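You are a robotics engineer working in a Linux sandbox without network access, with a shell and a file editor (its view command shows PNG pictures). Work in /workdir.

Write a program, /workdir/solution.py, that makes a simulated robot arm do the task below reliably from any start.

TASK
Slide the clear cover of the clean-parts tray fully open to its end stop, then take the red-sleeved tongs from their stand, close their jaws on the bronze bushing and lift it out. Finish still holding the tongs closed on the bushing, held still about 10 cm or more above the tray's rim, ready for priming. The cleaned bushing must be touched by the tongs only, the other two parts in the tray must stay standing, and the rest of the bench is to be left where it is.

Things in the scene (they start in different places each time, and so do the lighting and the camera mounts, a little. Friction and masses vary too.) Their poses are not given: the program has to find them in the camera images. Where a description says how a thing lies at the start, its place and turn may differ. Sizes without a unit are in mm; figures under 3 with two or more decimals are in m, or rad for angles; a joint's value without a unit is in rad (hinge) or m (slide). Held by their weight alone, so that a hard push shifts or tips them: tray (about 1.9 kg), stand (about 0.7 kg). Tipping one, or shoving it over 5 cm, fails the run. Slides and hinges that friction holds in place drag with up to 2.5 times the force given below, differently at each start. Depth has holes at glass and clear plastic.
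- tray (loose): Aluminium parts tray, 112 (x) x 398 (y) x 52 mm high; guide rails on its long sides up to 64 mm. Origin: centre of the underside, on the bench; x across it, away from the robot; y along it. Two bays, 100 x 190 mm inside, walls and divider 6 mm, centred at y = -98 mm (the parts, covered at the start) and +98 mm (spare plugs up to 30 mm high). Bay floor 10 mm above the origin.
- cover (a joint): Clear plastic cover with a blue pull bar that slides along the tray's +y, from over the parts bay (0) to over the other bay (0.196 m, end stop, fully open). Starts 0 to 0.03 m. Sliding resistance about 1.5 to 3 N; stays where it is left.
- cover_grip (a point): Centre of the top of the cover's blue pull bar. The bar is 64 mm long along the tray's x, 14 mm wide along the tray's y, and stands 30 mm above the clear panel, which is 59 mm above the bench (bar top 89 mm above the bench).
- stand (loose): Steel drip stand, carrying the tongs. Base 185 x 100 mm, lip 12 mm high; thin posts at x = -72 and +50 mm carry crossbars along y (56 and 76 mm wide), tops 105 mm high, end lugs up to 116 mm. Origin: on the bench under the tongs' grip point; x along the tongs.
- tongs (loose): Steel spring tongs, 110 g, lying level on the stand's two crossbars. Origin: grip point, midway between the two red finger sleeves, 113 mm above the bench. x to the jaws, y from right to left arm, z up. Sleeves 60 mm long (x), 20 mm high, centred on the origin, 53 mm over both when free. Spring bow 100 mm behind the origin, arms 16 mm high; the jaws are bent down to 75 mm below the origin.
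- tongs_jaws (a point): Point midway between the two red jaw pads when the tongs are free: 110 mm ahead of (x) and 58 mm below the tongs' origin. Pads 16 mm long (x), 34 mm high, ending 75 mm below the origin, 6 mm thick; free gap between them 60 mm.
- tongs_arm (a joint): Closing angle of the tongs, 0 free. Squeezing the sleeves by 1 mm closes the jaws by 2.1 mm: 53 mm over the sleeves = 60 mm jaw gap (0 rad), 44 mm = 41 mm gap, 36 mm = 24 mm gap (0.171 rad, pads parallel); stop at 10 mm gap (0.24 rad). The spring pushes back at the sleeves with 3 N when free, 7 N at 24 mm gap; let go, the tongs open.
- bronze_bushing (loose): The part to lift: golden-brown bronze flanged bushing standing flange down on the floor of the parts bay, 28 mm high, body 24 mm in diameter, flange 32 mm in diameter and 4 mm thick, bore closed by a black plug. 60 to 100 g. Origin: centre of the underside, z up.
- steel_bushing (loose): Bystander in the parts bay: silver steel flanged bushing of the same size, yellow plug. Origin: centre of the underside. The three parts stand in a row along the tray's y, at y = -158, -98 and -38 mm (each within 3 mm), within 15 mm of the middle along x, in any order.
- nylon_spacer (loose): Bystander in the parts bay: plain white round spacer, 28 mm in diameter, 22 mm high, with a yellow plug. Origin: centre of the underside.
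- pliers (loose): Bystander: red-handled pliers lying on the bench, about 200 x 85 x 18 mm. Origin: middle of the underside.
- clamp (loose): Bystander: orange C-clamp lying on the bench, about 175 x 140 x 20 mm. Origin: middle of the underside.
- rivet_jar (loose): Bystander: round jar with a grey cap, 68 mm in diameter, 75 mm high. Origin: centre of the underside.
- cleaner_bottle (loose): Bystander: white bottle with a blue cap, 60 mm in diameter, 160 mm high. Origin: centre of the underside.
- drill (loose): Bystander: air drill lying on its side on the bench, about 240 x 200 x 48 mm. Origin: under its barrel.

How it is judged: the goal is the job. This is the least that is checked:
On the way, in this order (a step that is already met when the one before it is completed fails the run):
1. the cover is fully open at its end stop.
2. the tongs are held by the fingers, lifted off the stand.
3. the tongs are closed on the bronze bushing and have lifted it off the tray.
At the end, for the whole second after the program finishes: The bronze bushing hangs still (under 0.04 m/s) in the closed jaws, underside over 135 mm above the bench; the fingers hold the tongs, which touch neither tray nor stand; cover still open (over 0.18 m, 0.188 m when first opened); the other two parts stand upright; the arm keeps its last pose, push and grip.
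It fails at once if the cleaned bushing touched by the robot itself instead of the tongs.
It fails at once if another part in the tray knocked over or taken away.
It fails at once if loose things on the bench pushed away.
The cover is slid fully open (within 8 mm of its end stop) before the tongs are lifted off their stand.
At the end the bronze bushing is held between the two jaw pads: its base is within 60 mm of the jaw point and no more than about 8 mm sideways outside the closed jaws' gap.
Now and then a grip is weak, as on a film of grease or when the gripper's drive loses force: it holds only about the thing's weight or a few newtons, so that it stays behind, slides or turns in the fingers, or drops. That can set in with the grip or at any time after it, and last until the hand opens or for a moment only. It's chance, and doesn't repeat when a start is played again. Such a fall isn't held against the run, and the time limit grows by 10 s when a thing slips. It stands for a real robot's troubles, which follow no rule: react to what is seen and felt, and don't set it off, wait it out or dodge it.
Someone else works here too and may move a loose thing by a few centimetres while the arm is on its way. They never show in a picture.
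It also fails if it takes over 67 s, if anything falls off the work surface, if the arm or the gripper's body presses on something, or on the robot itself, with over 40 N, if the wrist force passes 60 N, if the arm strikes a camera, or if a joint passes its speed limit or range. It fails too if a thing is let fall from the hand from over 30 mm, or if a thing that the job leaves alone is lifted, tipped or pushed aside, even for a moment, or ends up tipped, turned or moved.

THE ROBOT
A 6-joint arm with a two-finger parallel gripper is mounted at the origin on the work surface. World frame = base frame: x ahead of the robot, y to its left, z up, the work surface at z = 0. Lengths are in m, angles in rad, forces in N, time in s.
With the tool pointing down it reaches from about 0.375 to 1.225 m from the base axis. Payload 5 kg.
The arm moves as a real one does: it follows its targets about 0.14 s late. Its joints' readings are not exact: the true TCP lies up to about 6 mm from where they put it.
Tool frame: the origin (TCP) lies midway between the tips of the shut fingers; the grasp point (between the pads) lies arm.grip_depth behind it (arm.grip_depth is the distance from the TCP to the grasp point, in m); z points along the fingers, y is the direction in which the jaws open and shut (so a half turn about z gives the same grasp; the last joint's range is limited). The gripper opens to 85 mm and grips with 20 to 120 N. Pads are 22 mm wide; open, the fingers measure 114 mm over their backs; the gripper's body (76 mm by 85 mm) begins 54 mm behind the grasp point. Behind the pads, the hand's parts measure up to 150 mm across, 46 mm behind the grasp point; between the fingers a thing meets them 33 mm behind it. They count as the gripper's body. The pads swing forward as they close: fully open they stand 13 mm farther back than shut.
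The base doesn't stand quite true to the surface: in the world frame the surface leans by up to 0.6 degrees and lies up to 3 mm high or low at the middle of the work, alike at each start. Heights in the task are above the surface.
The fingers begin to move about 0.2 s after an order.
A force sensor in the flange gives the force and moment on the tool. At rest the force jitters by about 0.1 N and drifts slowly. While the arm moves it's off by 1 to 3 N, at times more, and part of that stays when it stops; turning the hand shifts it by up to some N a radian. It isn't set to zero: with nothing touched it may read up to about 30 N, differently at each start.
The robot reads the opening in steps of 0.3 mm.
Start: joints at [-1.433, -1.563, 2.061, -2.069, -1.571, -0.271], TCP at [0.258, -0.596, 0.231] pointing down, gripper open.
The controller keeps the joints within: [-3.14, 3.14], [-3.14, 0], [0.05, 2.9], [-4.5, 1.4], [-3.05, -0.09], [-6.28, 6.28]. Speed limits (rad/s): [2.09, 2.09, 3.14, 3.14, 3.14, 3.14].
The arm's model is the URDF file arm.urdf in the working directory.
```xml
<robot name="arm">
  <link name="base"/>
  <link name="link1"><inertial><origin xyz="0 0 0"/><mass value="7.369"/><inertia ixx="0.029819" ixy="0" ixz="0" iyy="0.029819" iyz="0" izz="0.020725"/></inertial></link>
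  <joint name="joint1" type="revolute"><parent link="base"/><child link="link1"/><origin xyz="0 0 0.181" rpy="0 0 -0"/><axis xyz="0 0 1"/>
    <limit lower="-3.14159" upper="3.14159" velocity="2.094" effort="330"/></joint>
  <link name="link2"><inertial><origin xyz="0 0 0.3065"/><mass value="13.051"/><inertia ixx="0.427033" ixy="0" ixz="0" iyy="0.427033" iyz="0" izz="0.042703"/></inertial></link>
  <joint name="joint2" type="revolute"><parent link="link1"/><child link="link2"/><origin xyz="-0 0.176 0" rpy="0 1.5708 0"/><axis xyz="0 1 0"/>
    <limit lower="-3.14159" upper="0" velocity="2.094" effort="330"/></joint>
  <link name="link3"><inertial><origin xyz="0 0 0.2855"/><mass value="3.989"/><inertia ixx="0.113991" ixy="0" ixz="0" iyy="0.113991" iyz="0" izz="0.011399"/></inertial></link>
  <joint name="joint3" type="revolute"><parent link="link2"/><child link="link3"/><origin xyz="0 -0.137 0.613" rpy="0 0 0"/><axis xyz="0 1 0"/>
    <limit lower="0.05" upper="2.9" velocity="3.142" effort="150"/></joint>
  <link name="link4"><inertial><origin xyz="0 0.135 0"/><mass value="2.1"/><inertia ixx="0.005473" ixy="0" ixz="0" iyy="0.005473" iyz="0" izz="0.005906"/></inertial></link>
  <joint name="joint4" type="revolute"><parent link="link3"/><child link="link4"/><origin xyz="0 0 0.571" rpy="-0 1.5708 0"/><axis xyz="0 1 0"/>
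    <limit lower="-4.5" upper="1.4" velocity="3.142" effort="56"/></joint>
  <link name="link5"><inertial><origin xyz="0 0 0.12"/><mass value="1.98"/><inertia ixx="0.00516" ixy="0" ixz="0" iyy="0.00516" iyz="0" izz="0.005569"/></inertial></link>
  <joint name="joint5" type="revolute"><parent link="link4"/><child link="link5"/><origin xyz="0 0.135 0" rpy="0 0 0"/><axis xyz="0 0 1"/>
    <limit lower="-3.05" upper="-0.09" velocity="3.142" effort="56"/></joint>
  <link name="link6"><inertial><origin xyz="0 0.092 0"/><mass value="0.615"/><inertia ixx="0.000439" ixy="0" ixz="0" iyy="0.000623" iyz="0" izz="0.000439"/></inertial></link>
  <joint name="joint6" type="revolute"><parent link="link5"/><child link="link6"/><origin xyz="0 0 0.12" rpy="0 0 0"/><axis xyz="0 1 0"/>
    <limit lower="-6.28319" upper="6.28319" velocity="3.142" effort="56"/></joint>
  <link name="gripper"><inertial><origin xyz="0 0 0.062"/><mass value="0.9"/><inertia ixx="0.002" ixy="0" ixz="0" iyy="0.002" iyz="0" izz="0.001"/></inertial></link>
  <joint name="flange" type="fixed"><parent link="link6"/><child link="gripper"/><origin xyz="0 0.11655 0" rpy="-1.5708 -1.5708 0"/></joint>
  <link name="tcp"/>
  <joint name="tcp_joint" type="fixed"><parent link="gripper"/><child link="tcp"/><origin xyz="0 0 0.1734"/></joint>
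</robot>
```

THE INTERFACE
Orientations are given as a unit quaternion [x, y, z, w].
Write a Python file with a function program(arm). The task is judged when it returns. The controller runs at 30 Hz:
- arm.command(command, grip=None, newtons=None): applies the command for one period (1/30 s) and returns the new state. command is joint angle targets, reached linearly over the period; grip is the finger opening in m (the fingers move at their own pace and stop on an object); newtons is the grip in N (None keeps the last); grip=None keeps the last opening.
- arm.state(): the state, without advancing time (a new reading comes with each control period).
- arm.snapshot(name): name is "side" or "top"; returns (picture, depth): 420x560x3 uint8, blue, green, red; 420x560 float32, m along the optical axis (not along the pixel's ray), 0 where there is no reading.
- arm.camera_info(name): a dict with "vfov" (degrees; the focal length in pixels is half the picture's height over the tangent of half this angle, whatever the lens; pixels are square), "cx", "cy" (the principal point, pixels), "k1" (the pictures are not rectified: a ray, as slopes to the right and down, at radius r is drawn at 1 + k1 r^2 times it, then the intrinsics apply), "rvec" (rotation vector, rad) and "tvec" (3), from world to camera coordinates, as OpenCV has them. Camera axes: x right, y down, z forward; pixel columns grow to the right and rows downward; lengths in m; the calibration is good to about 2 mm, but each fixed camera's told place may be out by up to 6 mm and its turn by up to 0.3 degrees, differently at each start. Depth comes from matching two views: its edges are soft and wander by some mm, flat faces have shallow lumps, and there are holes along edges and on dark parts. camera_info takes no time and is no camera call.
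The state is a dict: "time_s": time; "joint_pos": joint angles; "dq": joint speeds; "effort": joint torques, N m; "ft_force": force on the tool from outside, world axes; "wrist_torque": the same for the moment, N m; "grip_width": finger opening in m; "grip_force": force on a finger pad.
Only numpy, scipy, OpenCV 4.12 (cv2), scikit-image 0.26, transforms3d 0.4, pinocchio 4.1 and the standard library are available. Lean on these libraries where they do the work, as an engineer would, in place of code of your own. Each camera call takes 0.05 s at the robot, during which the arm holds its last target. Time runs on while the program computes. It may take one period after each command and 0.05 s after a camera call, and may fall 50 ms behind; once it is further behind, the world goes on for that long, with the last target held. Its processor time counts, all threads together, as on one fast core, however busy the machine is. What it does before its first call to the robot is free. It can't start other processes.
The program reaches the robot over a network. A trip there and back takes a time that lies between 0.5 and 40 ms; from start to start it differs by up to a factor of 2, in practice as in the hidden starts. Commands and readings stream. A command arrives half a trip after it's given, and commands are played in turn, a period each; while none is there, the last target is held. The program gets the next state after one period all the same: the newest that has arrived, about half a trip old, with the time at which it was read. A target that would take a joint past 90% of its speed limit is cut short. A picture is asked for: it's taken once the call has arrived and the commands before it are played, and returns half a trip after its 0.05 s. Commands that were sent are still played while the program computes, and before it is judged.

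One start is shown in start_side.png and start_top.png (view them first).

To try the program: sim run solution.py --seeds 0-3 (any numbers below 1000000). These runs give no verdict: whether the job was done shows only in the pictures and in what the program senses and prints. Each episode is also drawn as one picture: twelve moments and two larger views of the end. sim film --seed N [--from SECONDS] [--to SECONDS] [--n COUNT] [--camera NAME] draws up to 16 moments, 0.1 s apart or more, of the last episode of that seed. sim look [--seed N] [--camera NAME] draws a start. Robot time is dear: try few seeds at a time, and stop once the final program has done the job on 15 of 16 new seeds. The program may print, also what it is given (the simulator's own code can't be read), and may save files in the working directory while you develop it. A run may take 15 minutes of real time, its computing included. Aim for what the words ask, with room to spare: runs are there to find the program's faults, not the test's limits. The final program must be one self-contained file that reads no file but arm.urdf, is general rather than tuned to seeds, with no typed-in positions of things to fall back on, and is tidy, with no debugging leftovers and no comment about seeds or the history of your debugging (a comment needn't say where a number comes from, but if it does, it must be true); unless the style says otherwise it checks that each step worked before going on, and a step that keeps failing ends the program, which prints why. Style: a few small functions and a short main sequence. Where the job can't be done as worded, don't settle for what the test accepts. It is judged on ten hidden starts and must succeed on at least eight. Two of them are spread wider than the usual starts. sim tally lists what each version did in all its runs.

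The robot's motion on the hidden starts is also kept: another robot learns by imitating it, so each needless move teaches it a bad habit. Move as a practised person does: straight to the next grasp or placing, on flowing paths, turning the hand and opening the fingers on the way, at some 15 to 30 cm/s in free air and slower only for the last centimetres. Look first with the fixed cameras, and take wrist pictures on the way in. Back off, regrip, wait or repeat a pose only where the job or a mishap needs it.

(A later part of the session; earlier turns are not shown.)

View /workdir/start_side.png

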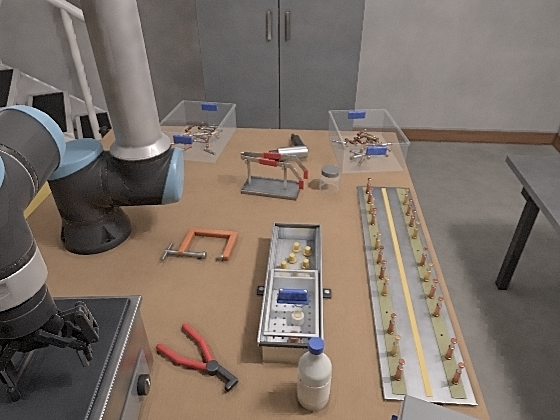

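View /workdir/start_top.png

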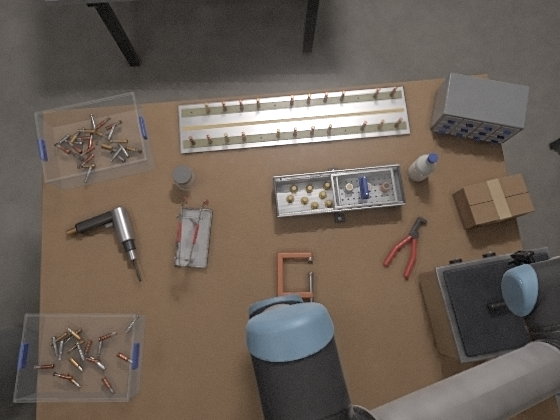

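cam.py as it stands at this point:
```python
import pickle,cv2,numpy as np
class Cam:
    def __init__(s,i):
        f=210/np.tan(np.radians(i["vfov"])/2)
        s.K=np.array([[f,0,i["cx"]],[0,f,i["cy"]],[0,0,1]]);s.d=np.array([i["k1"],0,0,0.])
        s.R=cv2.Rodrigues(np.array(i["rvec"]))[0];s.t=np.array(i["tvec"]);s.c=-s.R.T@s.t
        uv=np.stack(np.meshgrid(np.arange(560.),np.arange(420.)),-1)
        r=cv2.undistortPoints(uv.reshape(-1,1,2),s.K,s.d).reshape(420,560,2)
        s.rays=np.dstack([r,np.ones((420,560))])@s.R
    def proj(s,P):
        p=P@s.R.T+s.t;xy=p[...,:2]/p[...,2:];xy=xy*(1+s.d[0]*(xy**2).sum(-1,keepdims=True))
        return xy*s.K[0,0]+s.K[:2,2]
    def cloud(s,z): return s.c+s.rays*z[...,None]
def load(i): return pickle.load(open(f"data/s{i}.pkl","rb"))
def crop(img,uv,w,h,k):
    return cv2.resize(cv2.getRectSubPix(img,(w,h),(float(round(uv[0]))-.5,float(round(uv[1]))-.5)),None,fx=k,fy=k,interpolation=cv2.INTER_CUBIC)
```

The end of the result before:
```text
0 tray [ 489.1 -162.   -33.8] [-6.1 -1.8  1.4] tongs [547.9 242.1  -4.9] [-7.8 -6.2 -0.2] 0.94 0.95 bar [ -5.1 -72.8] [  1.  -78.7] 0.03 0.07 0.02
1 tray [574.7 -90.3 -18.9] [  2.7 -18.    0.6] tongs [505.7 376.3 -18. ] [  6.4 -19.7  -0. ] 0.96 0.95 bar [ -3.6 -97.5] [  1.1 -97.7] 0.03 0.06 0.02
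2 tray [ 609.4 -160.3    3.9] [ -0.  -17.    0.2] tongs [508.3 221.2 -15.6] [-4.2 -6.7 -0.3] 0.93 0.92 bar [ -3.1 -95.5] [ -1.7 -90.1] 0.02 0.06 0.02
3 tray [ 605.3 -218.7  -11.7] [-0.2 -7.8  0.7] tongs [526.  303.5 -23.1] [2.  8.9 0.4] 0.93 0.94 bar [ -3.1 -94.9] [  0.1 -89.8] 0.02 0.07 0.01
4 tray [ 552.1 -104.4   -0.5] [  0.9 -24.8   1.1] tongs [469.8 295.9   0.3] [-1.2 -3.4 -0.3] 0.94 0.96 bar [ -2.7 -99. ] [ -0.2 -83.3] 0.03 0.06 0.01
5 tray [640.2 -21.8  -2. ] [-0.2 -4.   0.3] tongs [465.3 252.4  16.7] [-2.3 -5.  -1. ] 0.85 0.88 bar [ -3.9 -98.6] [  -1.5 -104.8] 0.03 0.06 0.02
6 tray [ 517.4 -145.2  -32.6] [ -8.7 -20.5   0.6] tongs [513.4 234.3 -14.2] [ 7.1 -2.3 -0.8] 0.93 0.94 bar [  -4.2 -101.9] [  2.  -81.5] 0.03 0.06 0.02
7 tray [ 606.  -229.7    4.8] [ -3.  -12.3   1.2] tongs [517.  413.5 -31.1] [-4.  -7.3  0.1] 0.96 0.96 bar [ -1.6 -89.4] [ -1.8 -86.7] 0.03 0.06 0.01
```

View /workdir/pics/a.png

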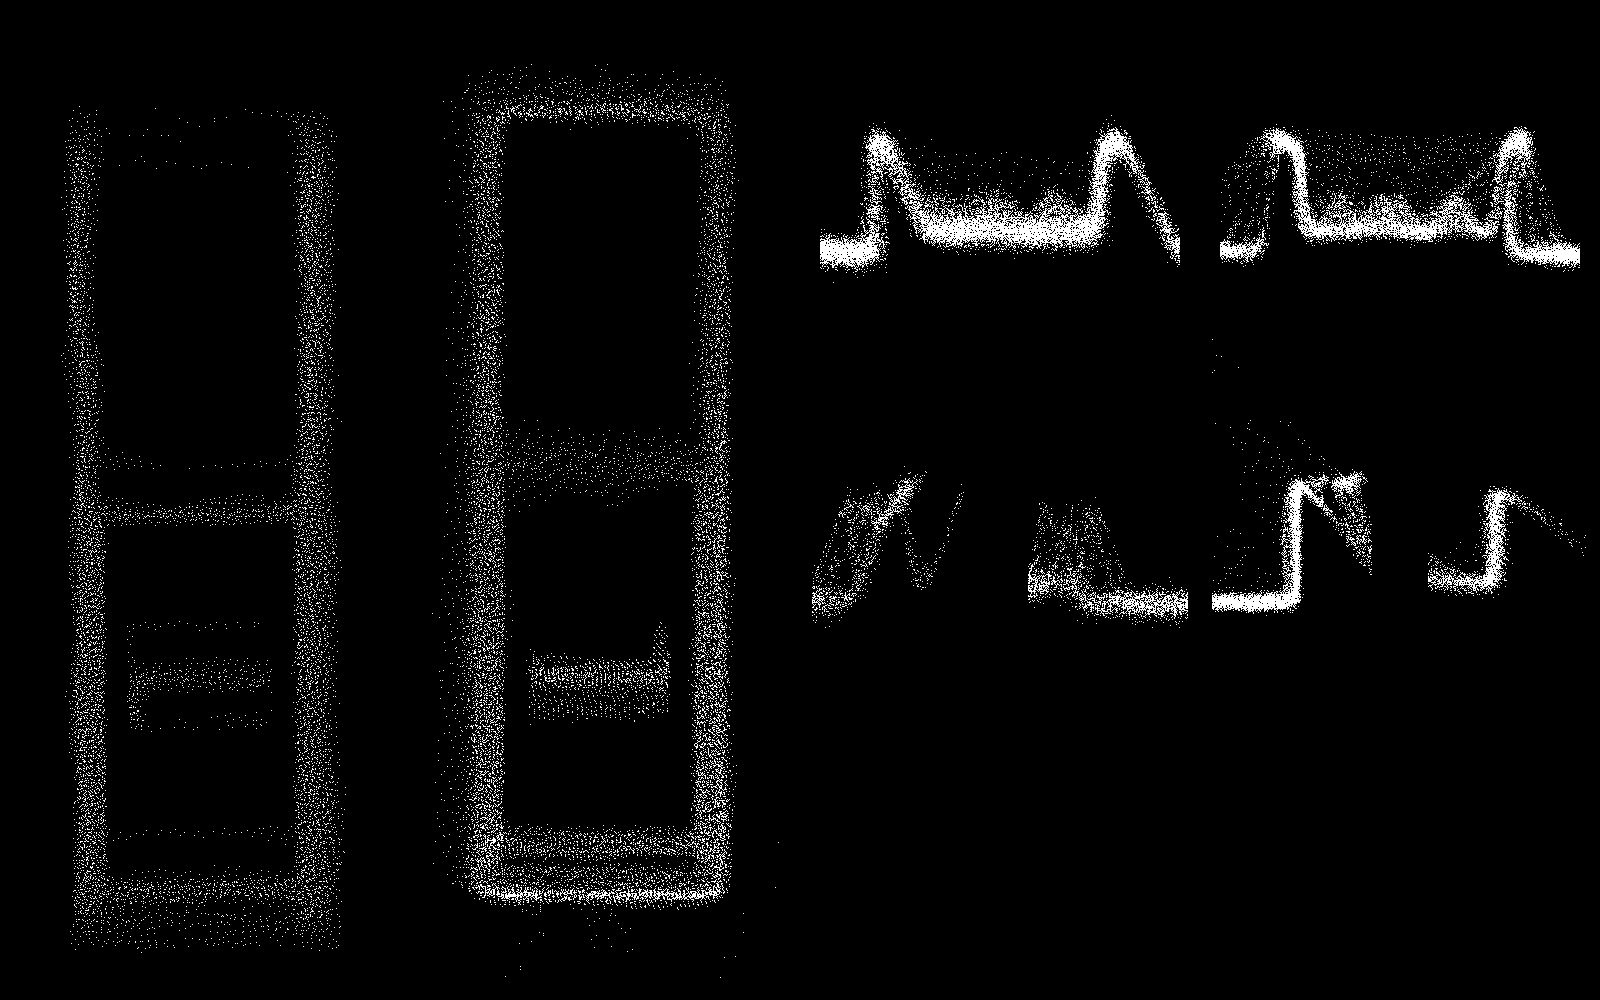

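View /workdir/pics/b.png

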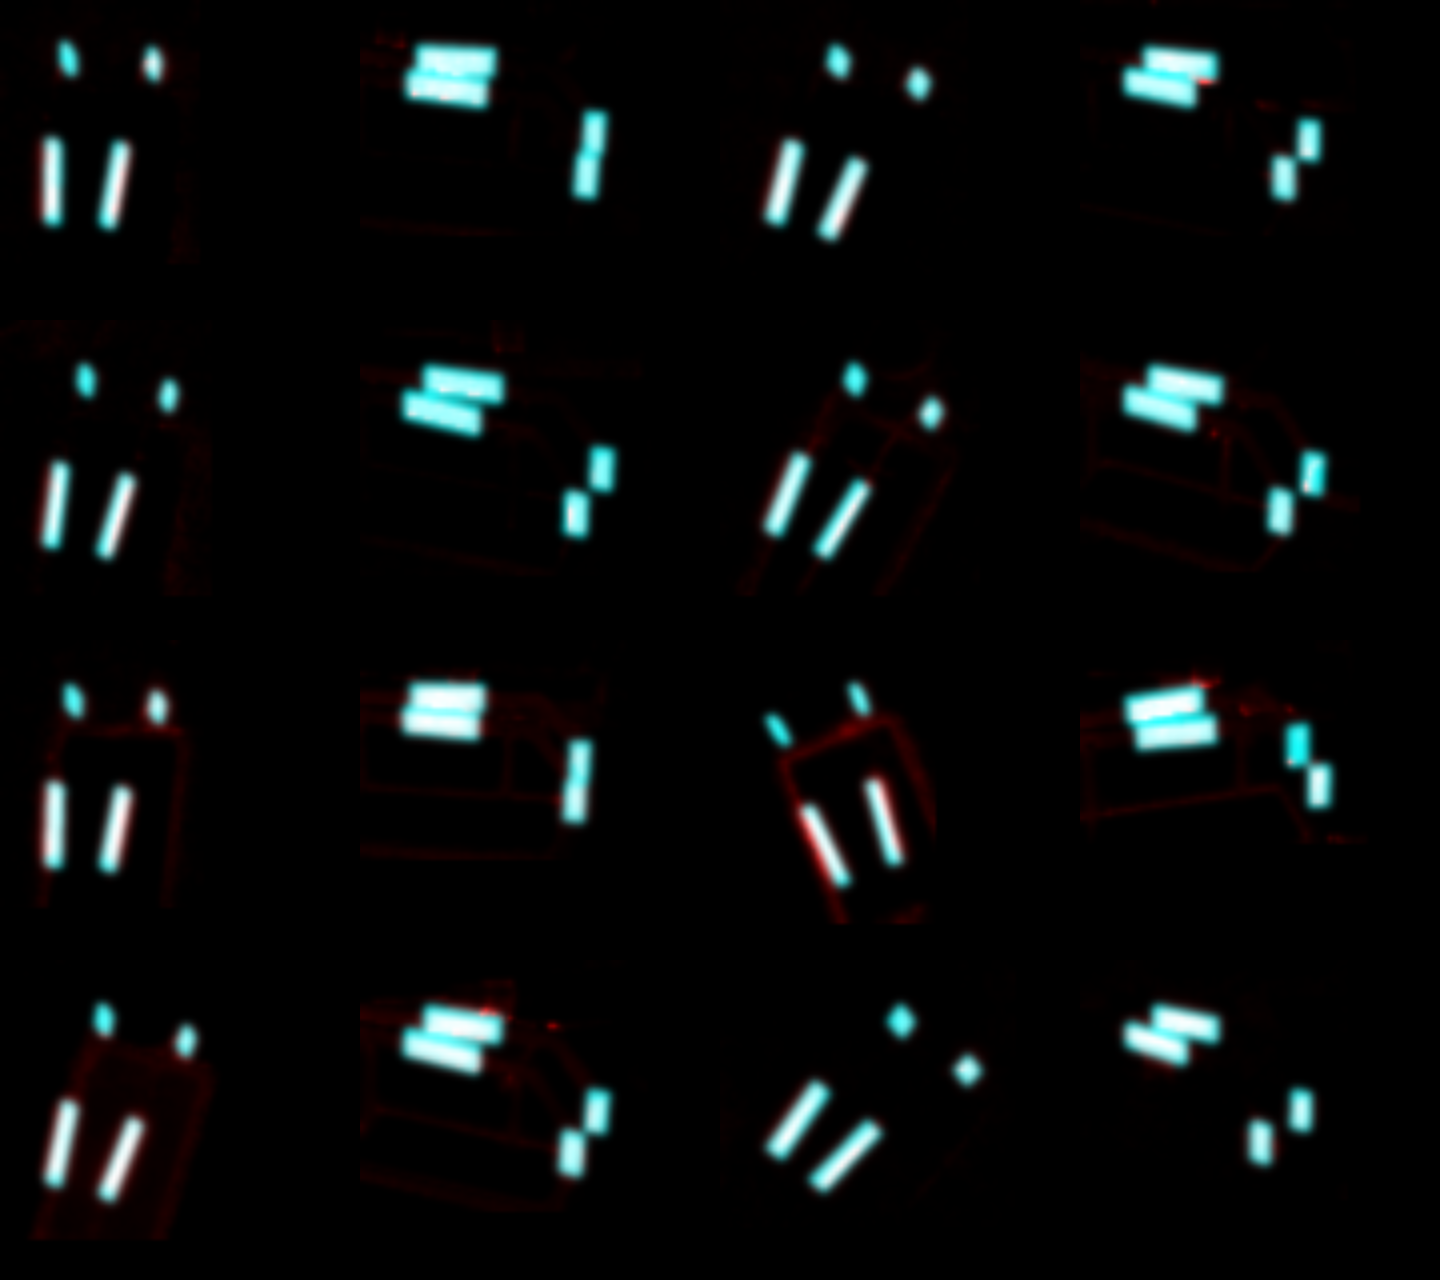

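```bash
cd /workdir; cat > solution.py <<'E'
"""Slide the tray's cover open, take the tongs and lift the bronze bushing out with them."""
import itertools

import cv2
import numpy as np
import pinocchio as pin
from scipy.interpolate import BSpline
from scipy.optimize import least_squares
from scipy.spatial.transform import Rotation

DT = 1 / 30
SIZE = np.array([560, 420])
UP = np.array([0, 0, 1.0])
def rot(yaw, pitch=0.0, roll=0.0):
    return Rotation.from_euler("ZYX", [yaw, pitch, roll]).as_matrix()
def box(x, y, z):
    return np.array(list(itertools.product(x, y, z)))
def place(points, pose):
    return points @ rot(*pose[3:]).T + pose[:3]
def local(points, pose):
    return (points - pose[:3]) @ rot(*pose[3:])
def shifted(pose, x=0.0, y=0.0, z=0.0):
    return np.r_[pose[:3] + rot(pose[3]) @ [x, y, z], pose[3:]]

class Camera:
    def __init__(self, arm, name):
        self.arm, self.name = arm, name
        info = arm.camera_info(name)
        self.focal = SIZE[1] / 2 / np.tan(np.radians(info["vfov"]) / 2)
        self.centre, self.k1 = np.array([info["cx"], info["cy"]]), info["k1"]
        self.R = cv2.Rodrigues(np.array(info["rvec"]))[0]
        self.eye = -self.R.T @ info["tvec"]
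        drawn = (np.dstack(np.meshgrid(*map(np.arange, SIZE))) - self.centre) / self.focal
        slopes = drawn
        for _ in range(3):
            slopes = drawn / (1 + self.k1 * (slopes ** 2).sum(-1, keepdims=True))
        self.rays = np.dstack([slopes, np.ones(SIZE[::-1])]) @ self.R
        self.look()
        points = self.xyz[::3, ::3].reshape(-1, 3)
        points = points[(abs(points - [0.55, 0, 0]) < [0.3, 0.6, 0.02]).all(1)]
        for _ in range(5):
            A = np.c_[points[:, :2], np.ones(len(points))]
            self.bench = np.linalg.lstsq(A, points[:, 2], rcond=None)[0]
            miss = points[:, 2] - A @ self.bench
            points = points[abs(miss) < 2.2 * miss.std()]
        level, lift = rot(0, self.bench[0], -self.bench[1]), self.bench[2] * UP
        self.R, self.rays = self.R @ level.T, self.rays @ level.T
        self.eye, self.xyz = level @ (self.eye - lift), (self.xyz - lift) @ level.T
    def look(self):
        picture, depth = self.arm.snapshot(self.name)
        self.xyz = self.eye + self.rays * np.where(depth > 0, depth, np.nan)[..., None]
        b, g, r = cv2.split(picture.astype(np.float32))
        total = b + g + r + 30
        self.red = (r - g - abs(g - b)) / total
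        self.blue = (b - np.maximum(r, g)) / total
        self.bronze = (r - g) / total
    def project(self, points):
        p = (points - self.eye) @ self.R.T
        slopes = p[..., :2] / p[..., 2:]
        return slopes * (1 + self.k1 * (slopes ** 2).sum(-1, keepdims=True)) * self.focal + self.centre
    def blobs(self, mask, least):
        _, labels, stats, _ = cv2.connectedComponentsWithStats(mask.astype(np.uint8))
        return [np.median(self.xyz[labels == k], 0) for k in np.flatnonzero(stats[1:, 4] > least) + 1]

def silhouette(cam, solids, corner, size, blur):
    fine = np.zeros(size[::-1] * 4, np.uint8)
    for outline in ((cam.project(solids) - corner + 0.5) * 4 - 0.5) * 16:
        cv2.fillConvexPoly(fine, cv2.convexHull(outline.round().astype(np.int32)), 255, cv2.LINE_8, 4)
    image = cv2.resize(fine, tuple(size), interpolation=cv2.INTER_AREA)
    return cv2.GaussianBlur(image.astype(np.float32), (0, 0), blur)
def unit(image):
    return image.ravel() / (np.linalg.norm(image) + 1e-9)
def fit_shape(cam, colour, shape, guess, steps):
    p = np.array(guess, float)
    for blur in (3.0, 1.0):
        uv = cam.project(shape(p)).reshape(-1, 2)
        lo = np.clip(uv.min(0) - 4 - 2 * blur, 0, SIZE - 2).astype(int)
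        hi = np.clip(uv.max(0) + 5 + 2 * blur, lo + 2, SIZE).astype(int)
        seen = colour[lo[1]:hi[1], lo[0]:hi[0]]
        seen = np.maximum(seen - max(np.median(seen), 0), 0)
        seen = unit(cv2.GaussianBlur(seen, (0, 0), np.sqrt(blur ** 2 - 0.6)))
        def drawn(p):
            return unit(silhouette(cam, shape(p), lo, hi - lo, blur))
        for _ in range(6):
            J = np.array([drawn(p + d) - drawn(p - d) for d in np.diag(steps)]).T / 2
            change = np.linalg.lstsq(J, seen - drawn(p), rcond=None)[0].clip(-5, 5)
            p += change * steps
            if abs(change).max() < 0.1:
                break
    return p, drawn(p) @ seen

def near_points(cam, centre, low, high):
    points = cam.xyz[(cam.xyz[..., 2] > low) & (cam.xyz[..., 2] < high)]
    return points[np.hypot(*(points - centre)[:, :2].T) < 0.36]
def spot_tray(top):
    best = (0, None)
    for bar in top.blobs((top.blue > 0.08) & (abs(top.xyz[..., 2] - 0.08) < 0.02), 25):
        rim = near_points(top, bar, 0.045, 0.07)[::3]
        for yaw in np.arange(-1.5, 1.5, 0.05):
            tray = shifted(np.r_[bar[:2], 0, yaw, 0], y=0.083)
            support = (abs((abs(local(rim, tray))[:, :2] - [0.057, 0.196]).max(1)) < 0.012).sum()
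            if support > best[0]:
                best = (support, tray)
    return best[1]
def fit_tray(side, tray):
    points = near_points(side, tray[:3], 0.022, 0.07)
    for reach in (0.05, 0.025, 0.012):
        x, y, z = local(points, tray).T
        rail = (z > 0.053) & (abs(y) < 0.17) & (abs(abs(x) - 0.057) < reach)
        wall = (z < 0.045) & (abs(x) < 0.035) & (abs(abs(y + 0.003) - 0.196) < reach)
        def miss(p):
            pose = np.r_[p[:2], 0, p[2], 0]
            return np.r_[abs(local(points[rail], pose)[:, 0]) - 0.057, abs(local(points[wall], pose)[:, 1] + 0.003) - 0.196]
        p = least_squares(miss, tray[[0, 1, 3]], loss="soft_l1", f_scale=0.002, xtol=1e-4).x
        tray = np.r_[p[:2], 0, p[2], 0]
    return tray
BAR = np.array([box((-0.032, 0.032), (-0.007, 0.007), (0.059, 0.089))])
def find_bar(cam, tray):
    seen = local(cam.xyz[(cam.blue > 0.08) & (abs(cam.xyz[..., 2] - 0.078) < 0.02)], tray)
    seen = seen[(abs(seen[:, 0]) < 0.05) & (abs(seen[:, 1]) < 0.15)]
    p, match = fit_shape(cam, cam.blue, lambda p: place(BAR, shifted(tray, *p)), np.median(seen, 0)[:2], [0.002] * 2)
    return p
def tongs_solids(width):
    hinge, solids = np.array([-0.1, 0, 0]), []
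    for s in (-1, 1):
        swing = rot(s * (width - 0.036) / 0.2)
        for part in (box((-0.03, 0.03), (s * 0.010, s * 0.018), (-0.01, 0.01)), box((0.102, 0.118), (s * 0.012, s * 0.018), (-0.075, -0.041))):
            solids.append((part - hinge) @ swing.T + hinge)
    return np.array(solids)
FREE = tongs_solids(0.053)
def find_tongs(cams):
    side = cams[0]
    blurred = [cv2.GaussianBlur(cam.red.clip(0, 0.25), (0, 0), 1.5) for cam in cams]
    grid = box(*[np.arange(-0.035, 0.036, 0.005)] * 2, [0])
    best = (0, None)
    for sleeve in side.blobs((side.red > 0.14) & (abs(side.xyz[..., 2] - 0.113) < 0.02), 15):
        origins = grid + [*sleeve[:2], 0.113]
        for yaw in np.arange(-np.pi, np.pi, 0.13):
            centres = origins[:, None] + FREE.mean(1) @ rot(yaw).T
            score = 0
            for cam, red in zip(cams, blurred):
                u, v = np.clip(cam.project(centres).round().astype(int), 0, SIZE - 1).T
                score = score + red[v, u].sum(0)
            if score.max() > best[0]:
                best = (score.max(), np.r_[origins[score.argmax()], yaw, 0])
    return best[1]
def fit_tongs(cam, g):
    p, m = fit_shape(cam, cam.red, lambda p: place(FREE, np.r_[p[:2], 0.113, p[2], 0]), g[[0, 1, 3]], [0.002, 0.002, 0.02])
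    return np.r_[p[:2], 0.113, p[2], 0], m
def bushing_solids():
    ring = np.c_[np.cos(np.arange(12) * np.pi / 6), np.sin(np.arange(12) * np.pi / 6), np.zeros(12)]
    return np.array([np.r_[ring * r, ring * r + h * UP] for r, h in ((0.012, 0.028), (0.016, 0.004))])
BUSHING = bushing_solids()
def find_bushing(top, tray):
    spots = place(box(np.arange(-0.03, 0.031, 0.003), np.arange(-0.175, -0.02, 0.003), [0.025]), tray)
    u, v = top.project(spots).round().astype(int).T
    spot = spots[cv2.GaussianBlur(top.bronze, (0, 0), 3)[v, u].argmax()]
    p, m = fit_shape(top, top.bronze, lambda p: BUSHING + [*p, 0.01], spot[:2], [0.002] * 2)
    return np.r_[p, 0.01], m

class Hand:
    def __init__(self, arm, model, bench):
        self.arm, self.model, self.data, self.bench = arm, model, model.createData(), bench
        self.tcp = model.getFrameId("tcp")
        self.offset = np.zeros(3)
        self.state = arm.state()
        self.q = self.state["joint_pos"].copy()
        self.target = self.pose()
    def frame(self, q):
        pin.framesForwardKinematics(self.model, self.data, q)
        return self.data.oMf[self.tcp]
    def to_base(self, xyz):
        return self.offset + UP * (self.bench @ [*xyz[:2], 1])
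    def pose(self):
        f = self.frame(self.state["joint_pos"])
        yaw, pitch, _ = Rotation.from_matrix(f.rotation @ rot(0, 0, np.pi)).as_euler("ZYX")
        return np.r_[f.translation - self.to_base(f.translation), yaw, pitch]
    def step(self, pose, grip=None, newtons=None):
        goal = pin.SE3(rot(*pose[3:], np.pi), pose[:3] + self.to_base(pose))
        for _ in range(3):
            error = pin.log(self.frame(self.q).actInv(goal)).vector
            self.q = self.q + np.linalg.solve(pin.computeFrameJacobian(self.model, self.data, self.q, self.tcp), error)
        self.target = pose
        self.state = self.arm.command(self.q, grip, newtons)
    def wait(self, seconds, grip=None, newtons=None):
        for _ in range(round(seconds / DT)):
            self.step(self.target, grip, newtons)
    def move(self, *poses, speed=0.28, creep=0.0, grip=None, until=None):
        control = np.array([self.target, *poses])
        k = min(2, len(poses))
        knots = np.r_[[0] * k, np.linspace(0, 1, len(control) - k + 1), [1] * k]
        path = BSpline(knots, control, k)(np.linspace(0, 1, 200))
        length = np.r_[0, np.linalg.norm(np.diff(path, axis=0) * [1, 1, 1, 0.2, 0.2], axis=1).cumsum()]
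        s = v = 0.0
        while s < length[-1]:
            v = min(v + 0.8 * DT, speed, np.sqrt(0.025 ** 2 + 1.2 * max(length[-1] - creep - s - v * DT, 0)))
            s += v * DT
            self.step(np.array([np.interp(s, length, c) for c in path.T]), grip)
            if until and until():
                return True
        return False

def at(pose, z):
    return np.r_[pose[:2], z, pose[3:]]
def program(arm):
    np.set_printoptions(precision=4, suppress=True)
    model = pin.buildModelFromUrdf("arm.urdf")
    top, side = Camera(arm, "top"), Camera(arm, "side")
    hand = Hand(arm, model, (top.bench + side.bench) / 2)
    rough = spot_tray(top)
    tray = fit_tray(side, rough)
    bar = find_bar(side, tray)
    gap = shifted(tray, *find_bar(top, tray))[:3] - shifted(tray, *bar)[:3]
    hand.offset = gap / 2
    hand.target = hand.pose()
    tongs, m = fit_tongs(side, find_tongs([side, top]))
    print("tray", tray, bar, "gap", gap, "tongs", tongs, m, fit_tongs(top, tongs), hand.state["time_s"])
    over = shifted(tray, 0, bar[1], 0.115)
    hand.move(at(over, 0.23), over, grip=0.05)
    side.look()
    tray = fit_tray(side, tray)
    print("tray", tray, find_bar(side, tray), hand.state["time_s"])
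    hand.move(shifted(tray, 0, bar[1], 0.115), shifted(tray, 0, bar[1], 0.07), speed=0.15)
    forces = []
    def stopped():
        forces.append(-hand.state["ft_force"] @ rot(tray[3])[:, 1])
        return local(hand.target[:3], tray)[1] > 0.1 and forces[-1] - np.median(forces[-12:]) > 3
    print(hand.move(shifted(tray, 0, 0.098 + 0.018 + 0.015, 0.07), speed=0.18, creep=0.03, until=stopped))
    hand.wait(0.15)
    side.look()
    tray = fit_tray(side, tray)
    touch = local(hand.pose()[:3], tray)[1] - (hand.state["grip_width"] / 2 - 0.007) - 0.098
    print("tray", tray, find_bar(side, tray), "touch", touch, hand.state["grip_width"], hand.state["time_s"])
    hand.offset += touch * rot(tray[3])[:, 1]
    hand.target = shifted(hand.target, y=-touch)
    over = at(tongs, 0.15)
    hand.move(shifted(hand.target, 0, -0.012, 0.015), shifted(hand.target, 0, -0.005, 0.12), at(over, 0.2), over, grip=0.085)
    side.look(); top.look()
    tongs, m = fit_tongs(side, find_tongs([side]))
    tray = fit_tray(side, tray)
    gap = shifted(tray, *find_bar(top, tray))[:3] - shifted(tray, *find_bar(side, tray))[:3]
    bushing, mb = find_bushing(top, tray)
    bushing = local(bushing - gap, tray)
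    print("tongs", tongs, m, "tray", tray, find_bar(side, tray), "gap", gap, "bushing", bushing, mb, hand.state["time_s"])
    hand.move(at(tongs, 0.15), at(tongs, 0.113 - 0.017), speed=0.15)
    hand.wait(0.8, 0.036, 40)
    print("grip", hand.state["grip_width"], hand.state["grip_force"])
    pitch = 0.17
    jaw = np.array([0.11, 0, -0.066 + 0.017])
    def pick(z):
        return np.r_[place(bushing, tray) + z * UP - rot(tray[3], pitch) @ jaw, tray[3], pitch]
    over = pick(0.085)
    hand.move(at(hand.target, 0.24), at(over, 0.24), over)
    hand.wait(0.5, 0.045)
    side.look(); top.look()
    tray = fit_tray(side, tray)
    pads = tongs_solids(hand.state["grip_width"] - 0.001)[1::2] + 0.017 * UP
    pose = hand.pose()
    p, m = fit_shape(side, side.red, lambda p: place(pads + [p[0], 0, p[1]], pose), [0, 0], [0.002] * 2)
    print("tray", tray, "pads", p, m, hand.state["grip_width"], hand.state["grip_force"], hand.state["time_s"])
    jaw += [p[0], 0, p[1]]
    hand.move(pick(0.075), pick(0.019), speed=0.1)
    hand.wait(0.2)
    side.look()
    hand.wait(0.7, 0.02, 40)
    side.look()
    print("grip", hand.state["grip_width"], hand.state["grip_force"])
    hand.move(pick(0.19), speed=0.18)
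    hand.wait(0.3)
    side.look(); top.look()
    print("grip", hand.state["grip_width"], hand.state["grip_force"])
E
cat > rec.py <<'E'

_program = program
class _Rec:
    def __init__(s, arm): s.a=arm; s.log=[]; s.snaps=[]; s.grip_depth=arm.grip_depth; s.info={}
    def camera_info(s,n): s.info[n]=s.a.camera_info(n); return s.info[n]
    def state(s): return s.a.state()
    def snapshot(s,n):
        r=s.a.snapshot(n); s.snaps.append((n,len(s.log),r)); return r
    def command(s,q,grip=None,newtons=None):
        st=s.a.command(q,grip,newtons); s.log.append((np.array(q),grip,st)); return st
def program(arm):
    import pickle
    r=_Rec(arm)
    try: _program(r)
    finally:
        name="%06d"%(abs(r.info["side"]["tvec"][0])*1e9%1e6)
        print("REC",name, "t=%.1f"%arm.state()["time_s"])
        pickle.dump(dict(info=r.info,log=r.log,snaps=r.snaps),open(f"data/r{name}.pkl","wb"))
E
cat > go.sh <<'E'
cat solution.py rec.py > dev.py
sim run dev.py --seeds $1 | tee data/last.txt
awk '/^seed/{s=$2;sub(":","",s)} /REC/{print "mv data/r"$2".pkl data/run"s".pkl"}' data/last.txt | sh
E
sh go.sh 0-2; ls pics
```

```text
seed 0: ran (16.64 s, 0.09 s of it while the program computed)
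  peaks (forces smoothed over 0.04 s; joint_speed as a share of its limit): {'wrist_N': 15.44, 'joint_speed': 0.31}
  printed:
    tray [ 0.4829 -0.1614  0.     -0.5711  0.    ] [ 0.0031 -0.0809] gap [0.0029 0.0114 0.    ] tongs [ 0.5401  0.2363  0.113  -0.0904  0.    ] 0.95414436 (array([ 0.5479,  0.2421,  0.113 , -0.0879,  0.    ]), np.float32(0.9390239)) 0.1417
    tray [ 0.4833 -0.1622  0.     -0.5768  0.    ] [ 0.004  -0.0807] 2.3667
    True
    tray [ 0.4849 -0.159   0.     -0.5778  0.    ] [0.0038 0.0894] touch -0.0050352827250236265 0.050103 4.975
    tongs [ 0.5399  0.2363  0.113  -0.0833  0.    ] 0.9486662 tray [ 0.4857 -0.1585  0.     -0.5749  0.    ] [0.0022 0.0905] gap [0.0029 0.0094 0.    ] bushing [ 0.0158 -0.1039  0.01  ] 0.9844854 7.0167
    grip 0.036332 9.056227058172226
    tray [ 0.4969 -0.142   0.     -0.5708  0.    ] pads [-0.0011 -0.0031] 0.9145018 0.045122 4.636462789785583 11.6083
    grip 0.027542 40.517115716356784
    grip 0.027542 40.5174684827216
    REC 175193 t=15.3
seed 1: ran (17.85 s, 0.09 s of it while the program computed)
  peaks (forces smoothed over 0.04 s; joint_speed as a share of its limit): {'wrist_N': 13.39, 'joint_speed': 0.28}
  printed:
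    tray [ 0.5767 -0.1108  0.     -0.3326  0.    ] [ 0.0024 -0.0953] gap [-0.0083  0.0205  0.    ] tongs [ 0.512   0.3562  0.113  -0.3118  0.    ] 0.9477488 (array([ 0.5057,  0.3762,  0.113 , -0.313 ,  0.    ]), np.float32(0.96296287)) 0.15
    tray [ 0.5777 -0.1117  0.     -0.346   0.    ] [ 0.0032 -0.0954] 2.675
    False
    tray [ 0.5824 -0.0916  0.     -0.3349  0.    ] [0.0025 0.0899] touch -0.006658624146251874 0.050103 5.9917
    tongs [ 0.512   0.3565  0.113  -0.3113  0.    ] 0.93890494 tray [ 0.5823 -0.0913  0.     -0.3337  0.    ] [0.0019 0.0909] gap [-0.0089  0.0198  0.    ] bushing [ 0.0014 -0.1021  0.01  ] 0.9813346 8.175
    grip 0.036332 8.428585231304169
    tray [ 0.5824 -0.0915  0.     -0.3359  0.    ] pads [-0.0029 -0.0049] 0.9215381 0.045122 4.612221912886412 12.8667
    grip 0.035160000000000004 42.14058816432953
    grip 0.035160000000000004 42.07473635673523
    REC 110603 t=16.5
seed 2: ran (17.51 s, 0.07 s of it while the program computed)
  peaks (forces smoothed over 0.04 s; joint_speed as a share of its limit): {'wrist_N': 11.55, 'joint_speed': 0.26}
  printed:
    tray [ 0.6091 -0.1765  0.      0.0788  0.    ] [-0.0022 -0.0904] gap [-0.0012  0.011   0.    ] tongs [ 0.5041  0.2149  0.113  -0.278   0.    ] 0.92571884 (array([ 0.5083,  0.2213,  0.113 , -0.2738,  0.    ]), np.float32(0.930636)) 0.1333
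    tray [ 0.609  -0.1767  0.      0.0781  0.    ] [-0.0016 -0.0901] 2.7333
    False
    tray [ 0.6066 -0.157   0.      0.0837  0.    ] [-0.001   0.0877] touch -0.005868231158753831 0.050103 6.0
    tongs [ 0.5036  0.2146  0.113  -0.276   0.    ] 0.9141183 tray [ 0.6065 -0.1553  0.      0.086   0.    ] [-0.0009  0.0873] gap [0.0003 0.0104 0.    ] bushing [-0.0157 -0.1108  0.01  ] 0.9348748 7.9417
    grip 0.036039 7.548753619194031
    tray [ 0.606  -0.1562  0.      0.0864  0.    ] pads [ 0.0002 -0.0022] 0.8358885 0.045122 4.44154450471558 12.5417
    grip 0.034867 40.80143988132477
    grip 0.034867 40.716864466667175
    REC 603949 t=16.2
seed 0 drawn, picture: /workdir/pics/film_11_0.png
seed 1 drawn, picture: /workdir/pics/film_11_1.png
seed 2 drawn, picture: /workdir/pics/film_11_2.png
3 run
a.png
all_side.png
all_top.png
b.png
d.png
film_11_0.png
film_11_1.png
film_11_2.png
look_1.png
```

View /workdir/pics/film_11_0.png

```bash
cd /workdir; cat > an.py <<'E'
import pickle,sys,numpy as np,cv2,pinocchio as pin
m=pin.buildModelFromUrdf("arm.urdf");dd=m.createData()
def fk(q): pin.framesForwardKinematics(m,dd,q);return dd.oMf[m.getFrameId("tcp")].translation.copy()
def load(s): return pickle.load(open(f"data/run{s}.pkl","rb"))
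E
python3 -c "import matplotlib; print(matplotlib.__version__)"
cat > an1.py <<'E'
from an import *
import solution as S
np.set_printoptions(precision=1,suppress=True,linewidth=200)
rows=[]
for s,yaw in((0,-.575),(1,-.335),(2,.08)):
    r=load(s);a,b=r["snaps"][2][1],r["snaps"][3][1];R=S.rot(yaw);f0=r["log"][a][2]["ft_force"];p1=fk(r["log"][b-1][0])
    print(s)
    print(" ".join("%.0f/%.0f:%.1f"%(((fk(q)-p1)@R)[1]*1e3,((fk(st["joint_pos"])-p1)@R)[1]*1e3,((f0-st["ft_force"])@R)[1]) for q,g,st in r["log"][a+10:b+12]))
    from cam import Cam,crop
    row=[]
    for n,k,(im,z) in r["snaps"][3:]:
        if n=="top" and len(row)>3: continue
        c={0:(.46,-.2),1:(.56,-.15),2:(.6,-.22)}[s]
        row.append(crop(im,Cam(r["info"][n]).proj(np.array([*c,.09])),130,130,3))
    rows.append(np.hstack([row[i] for i in(0,2,3,5,6)]))
cv2.imwrite("pics/a.png",np.vstack(rows))
E
python3 an1.py
```

View /workdir/pics/a.png

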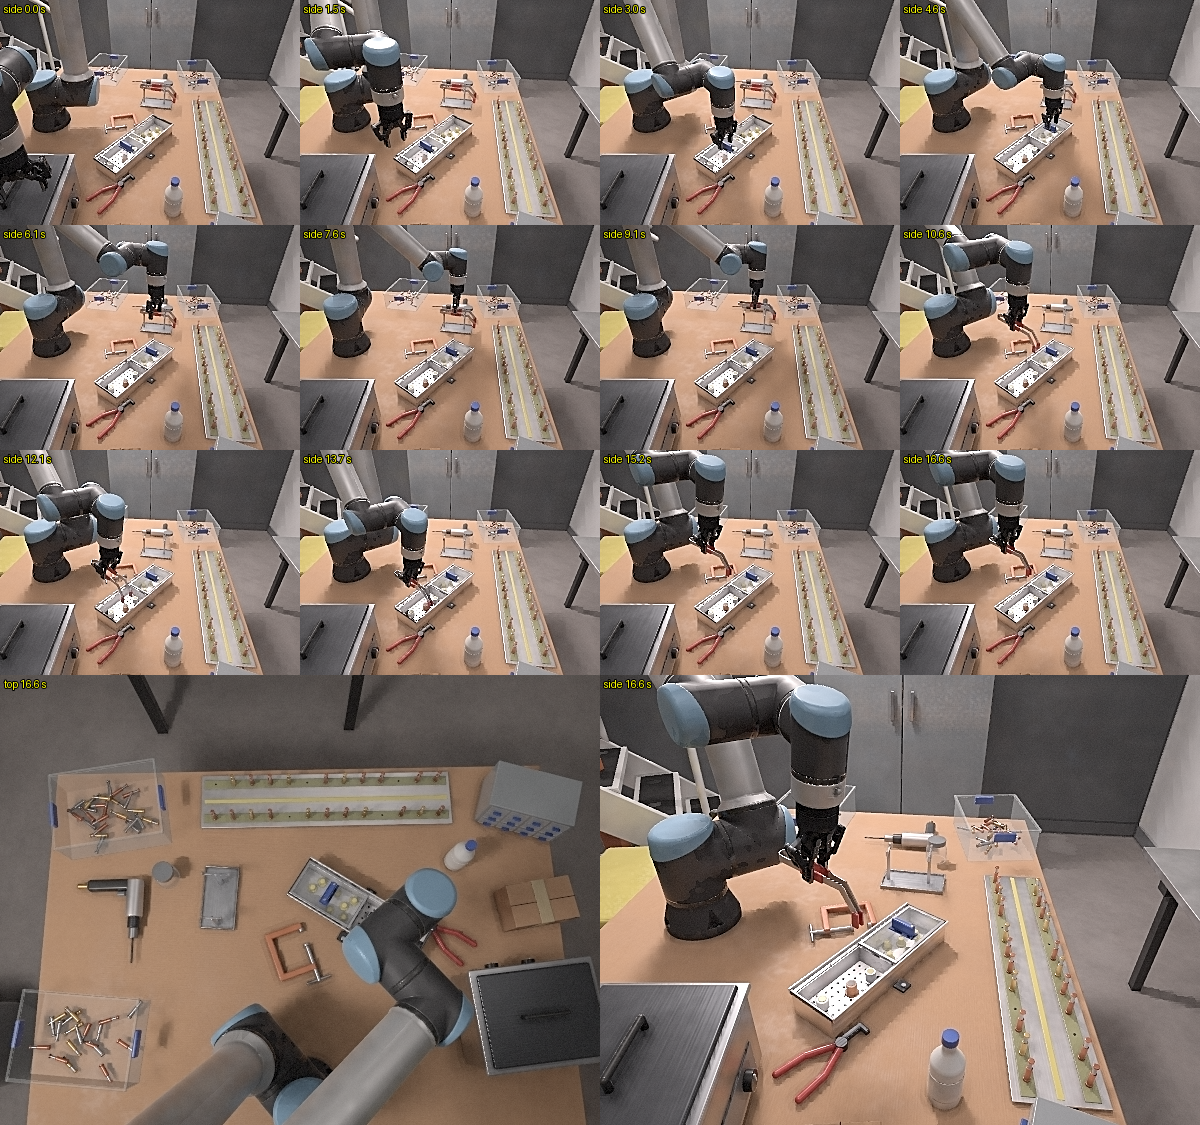

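```text
0
-197/-197:-0.1 -197/-197:0.2 -197/-197:0.2 -197/-197:0.1 -197/-197:-1.1 -197/-197:-0.1 -196/-197:1.0 -194/-197:-0.1 -192/-197:-0.4 -188/-196:-0.2 -184/-195:1.0 -178/-194:1.4 -172/-192:2.0 -166/-189:1.5 -160/-185:1.2 -154/-181:1.4 -148/-176:4.9 -142/-170:6.1 -136/-165:5.8 -130/-159:5.0 -124/-153:4.5 -118/-147:3.9 -112/-141:4.6 -106/-135:5.0 -100/-129:4.4 -94/-123:5.3 -88/-117:5.5 -82/-111:5.6 -76/-105:5.3 -70/-99:5.2 -64/-93:4.7 -58/-87:4.1 -52/-81:3.7 -46/-75:4.0 -40/-69:4.4 -35/-63:5.0 -31/-57:3.7 -27/-52:4.4 -23/-46:4.2 -21/-41:3.7 -18/-36:4.8 -17/-32:4.2 -16/-28:3.2 -15/-25:3.6 -14/-22:3.2 -13/-20:3.2 -12/-18:3.9 -12/-17:3.4 -11/-16:3.4 -10/-15:3.7 -9/-14:3.1 -8/-13:3.7 -7/-12:3.3 -7/-11:3.6 -6/-10:3.6 -5/-9:3.7 -4/-8:4.1 -3/-8:4.1 -2/-7:4.0 -2/-6:4.3 -1/-5:4.2 -0/-4:7.1 -0/-4:7.0 -0/-3:6.3 -0/-2:5.5 0/-1:6.1 -1/-1:6.5 -2/-0:6.5 -3/-1:5.4 -4/-1:1.8 -6/-1:0.0 -7/-2:0.7 -8/-3:-0.2 -9/-4:-0.4 -9/-5:-0.3 -9/-6:-0.3 -9/-7:-0.1 -9/-8:0.6
1
-226/-226:0.6 -226/-226:0.5 -226/-226:0.2 -226/-226:-0.4 -226/-226:-0.4 -226/-226:-0.6 -225/-226:-0.1 -224/-226:0.5 -221/-226:0.7 -217/-226:0.3 -213/-225:1.3 -208/-223:1.6 -202/-221:1.6 -196/-218:1.9 -190/-215:1.5 -184/-210:1.5 -178/-205:6.6 -172/-200:5.8 -166/-194:4.1 -160/-188:4.3 -154/-183:4.4 -148/-177:5.0 -142/-171:4.9 -136/-165:5.4 -130/-159:5.3 -124/-153:5.0 -118/-147:5.1 -112/-141:4.9 -106/-135:4.0 -100/-129:4.8 -94/-123:5.3 -88/-117:4.5 -82/-111:5.6 -76/-105:5.3 -70/-99:5.9 -64/-93:4.5 -58/-87:4.9 -52/-81:4.7 -47/-75:5.0 -43/-69:5.7 -40/-63:4.3 -37/-58:3.2 -34/-53:2.9 -33/-48:3.6 -31/-44:4.1 -30/-41:3.3 -30/-38:3.7 -29/-36:3.9 -28/-34:3.5 -27/-32:3.8 -26/-31:3.8 -25/-30:3.3 -25/-29:3.5 -24/-28:3.8 -23/-27:4.0 -22/-26:4.6 -21/-25:4.5 -20/-25:4.2 -20/-24:4.0 -19/-23:3.9 -18/-22:3.9 -17/-21:4.2 -16/-21:6.3 -15/-20:5.4 -15/-19:5.3 -14/-18:6.2 -13/-17:6.1 -12/-16:6.2 -11/-16:6.1 -10/-15:6.2 -10/-14:6.1 -9/-13:5.9 -8/-12:5.9 -7/-11:5.7 -6/-11:5.6 -5/-10:5.8 -5/-9:5.9 -4/-8:6.1 -3/-7:5.9 -2/-6:5.7 -1/-6:6.0 -0/-5:6.1 0/-4:6.1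 -0/-3:5.8 0/-2:5.2 0/-2:5.3 0/-1:5.8 -1/-0:5.6 -2/-0:5.7 -3/-0:4.7 -4/-1:0.9 -6/-1:-0.4 -7/-2:-0.2 -8/-3:-0.1 -9/-4:0.2 -9/-5:-0.2 -9/-6:-0.7 -9/-7:-0.3 -9/-8:0.6
2
-221/-222:0.5 -221/-222:0.9 -221/-221:2.0 -221/-221:0.8 -221/-221:1.3 -221/-221:1.0 -221/-221:0.7 -219/-221:0.7 -216/-221:0.6 -213/-221:1.2 -208/-220:1.6 -203/-218:1.7 -197/-216:1.3 -191/-213:2.1 -185/-209:2.2 -179/-204:2.9 -173/-199:9.7 -167/-194:6.5 -161/-188:4.6 -155/-182:4.9 -149/-176:5.2 -143/-170:5.7 -137/-164:5.0 -131/-158:5.0 -125/-152:5.1 -119/-146:4.3 -113/-140:6.3 -107/-134:6.1 -101/-128:6.1 -95/-122:6.1 -89/-116:4.6 -83/-110:5.0 -77/-104:5.2 -71/-98:5.2 -65/-92:5.2 -59/-86:5.4 -53/-80:5.0 -48/-74:5.3 -44/-68:5.2 -40/-63:3.6 -37/-57:3.3 -35/-52:4.3 -33/-48:3.8 -31/-44:4.4 -31/-40:4.2 -30/-38:3.9 -29/-35:4.7 -28/-34:4.5 -27/-32:4.0 -26/-31:4.2 -26/-30:4.2 -25/-29:4.6 -24/-28:4.7 -23/-27:4.7 -22/-26:4.9 -21/-25:4.6 -21/-25:4.3 -20/-24:4.7 -19/-23:5.1 -18/-22:5.0 -17/-21:5.0 -16/-20:4.5 -16/-20:4.6 -15/-19:4.7 -14/-18:4.3 -13/-17:4.5 -12/-16:4.2 -11/-15:4.0 -11/-15:5.6 -10/-14:5.8 -9/-13:5.8 -8/-12:5.6 -7/-11:5.4 -6/-10:5.2 -6/-10:5.7 -5/-9:6.1 -4/-8:5.9 -3/-7:6.2 -2/-6:6.3 -1/-5:5.9 -1/-5:5.6 0/-4:6.6 0/-3:5.9 0/-2:5.8 0/-1:4.8 0/-1:5.2 -1/-0:5.4 -2/-0:5.3 -3/-0:4.1 -4/-1:0.2 -6/-1:0.4 -7/-2:1.2 -8/-3:-0.2 -9/-4:-0.7 -9/-5:-0.4 -9/-6:0.9 -9/-7:0.0 -9/-8:-0.1
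Traceback (most recent call last):
  File "<string>", line 1, in <module>
    import matplotlib; print(matplotlib.__version__)
    ^^^^^^^^^^^^^^^^^
ModuleNotFoundError: No module named 'matplotlib'
```

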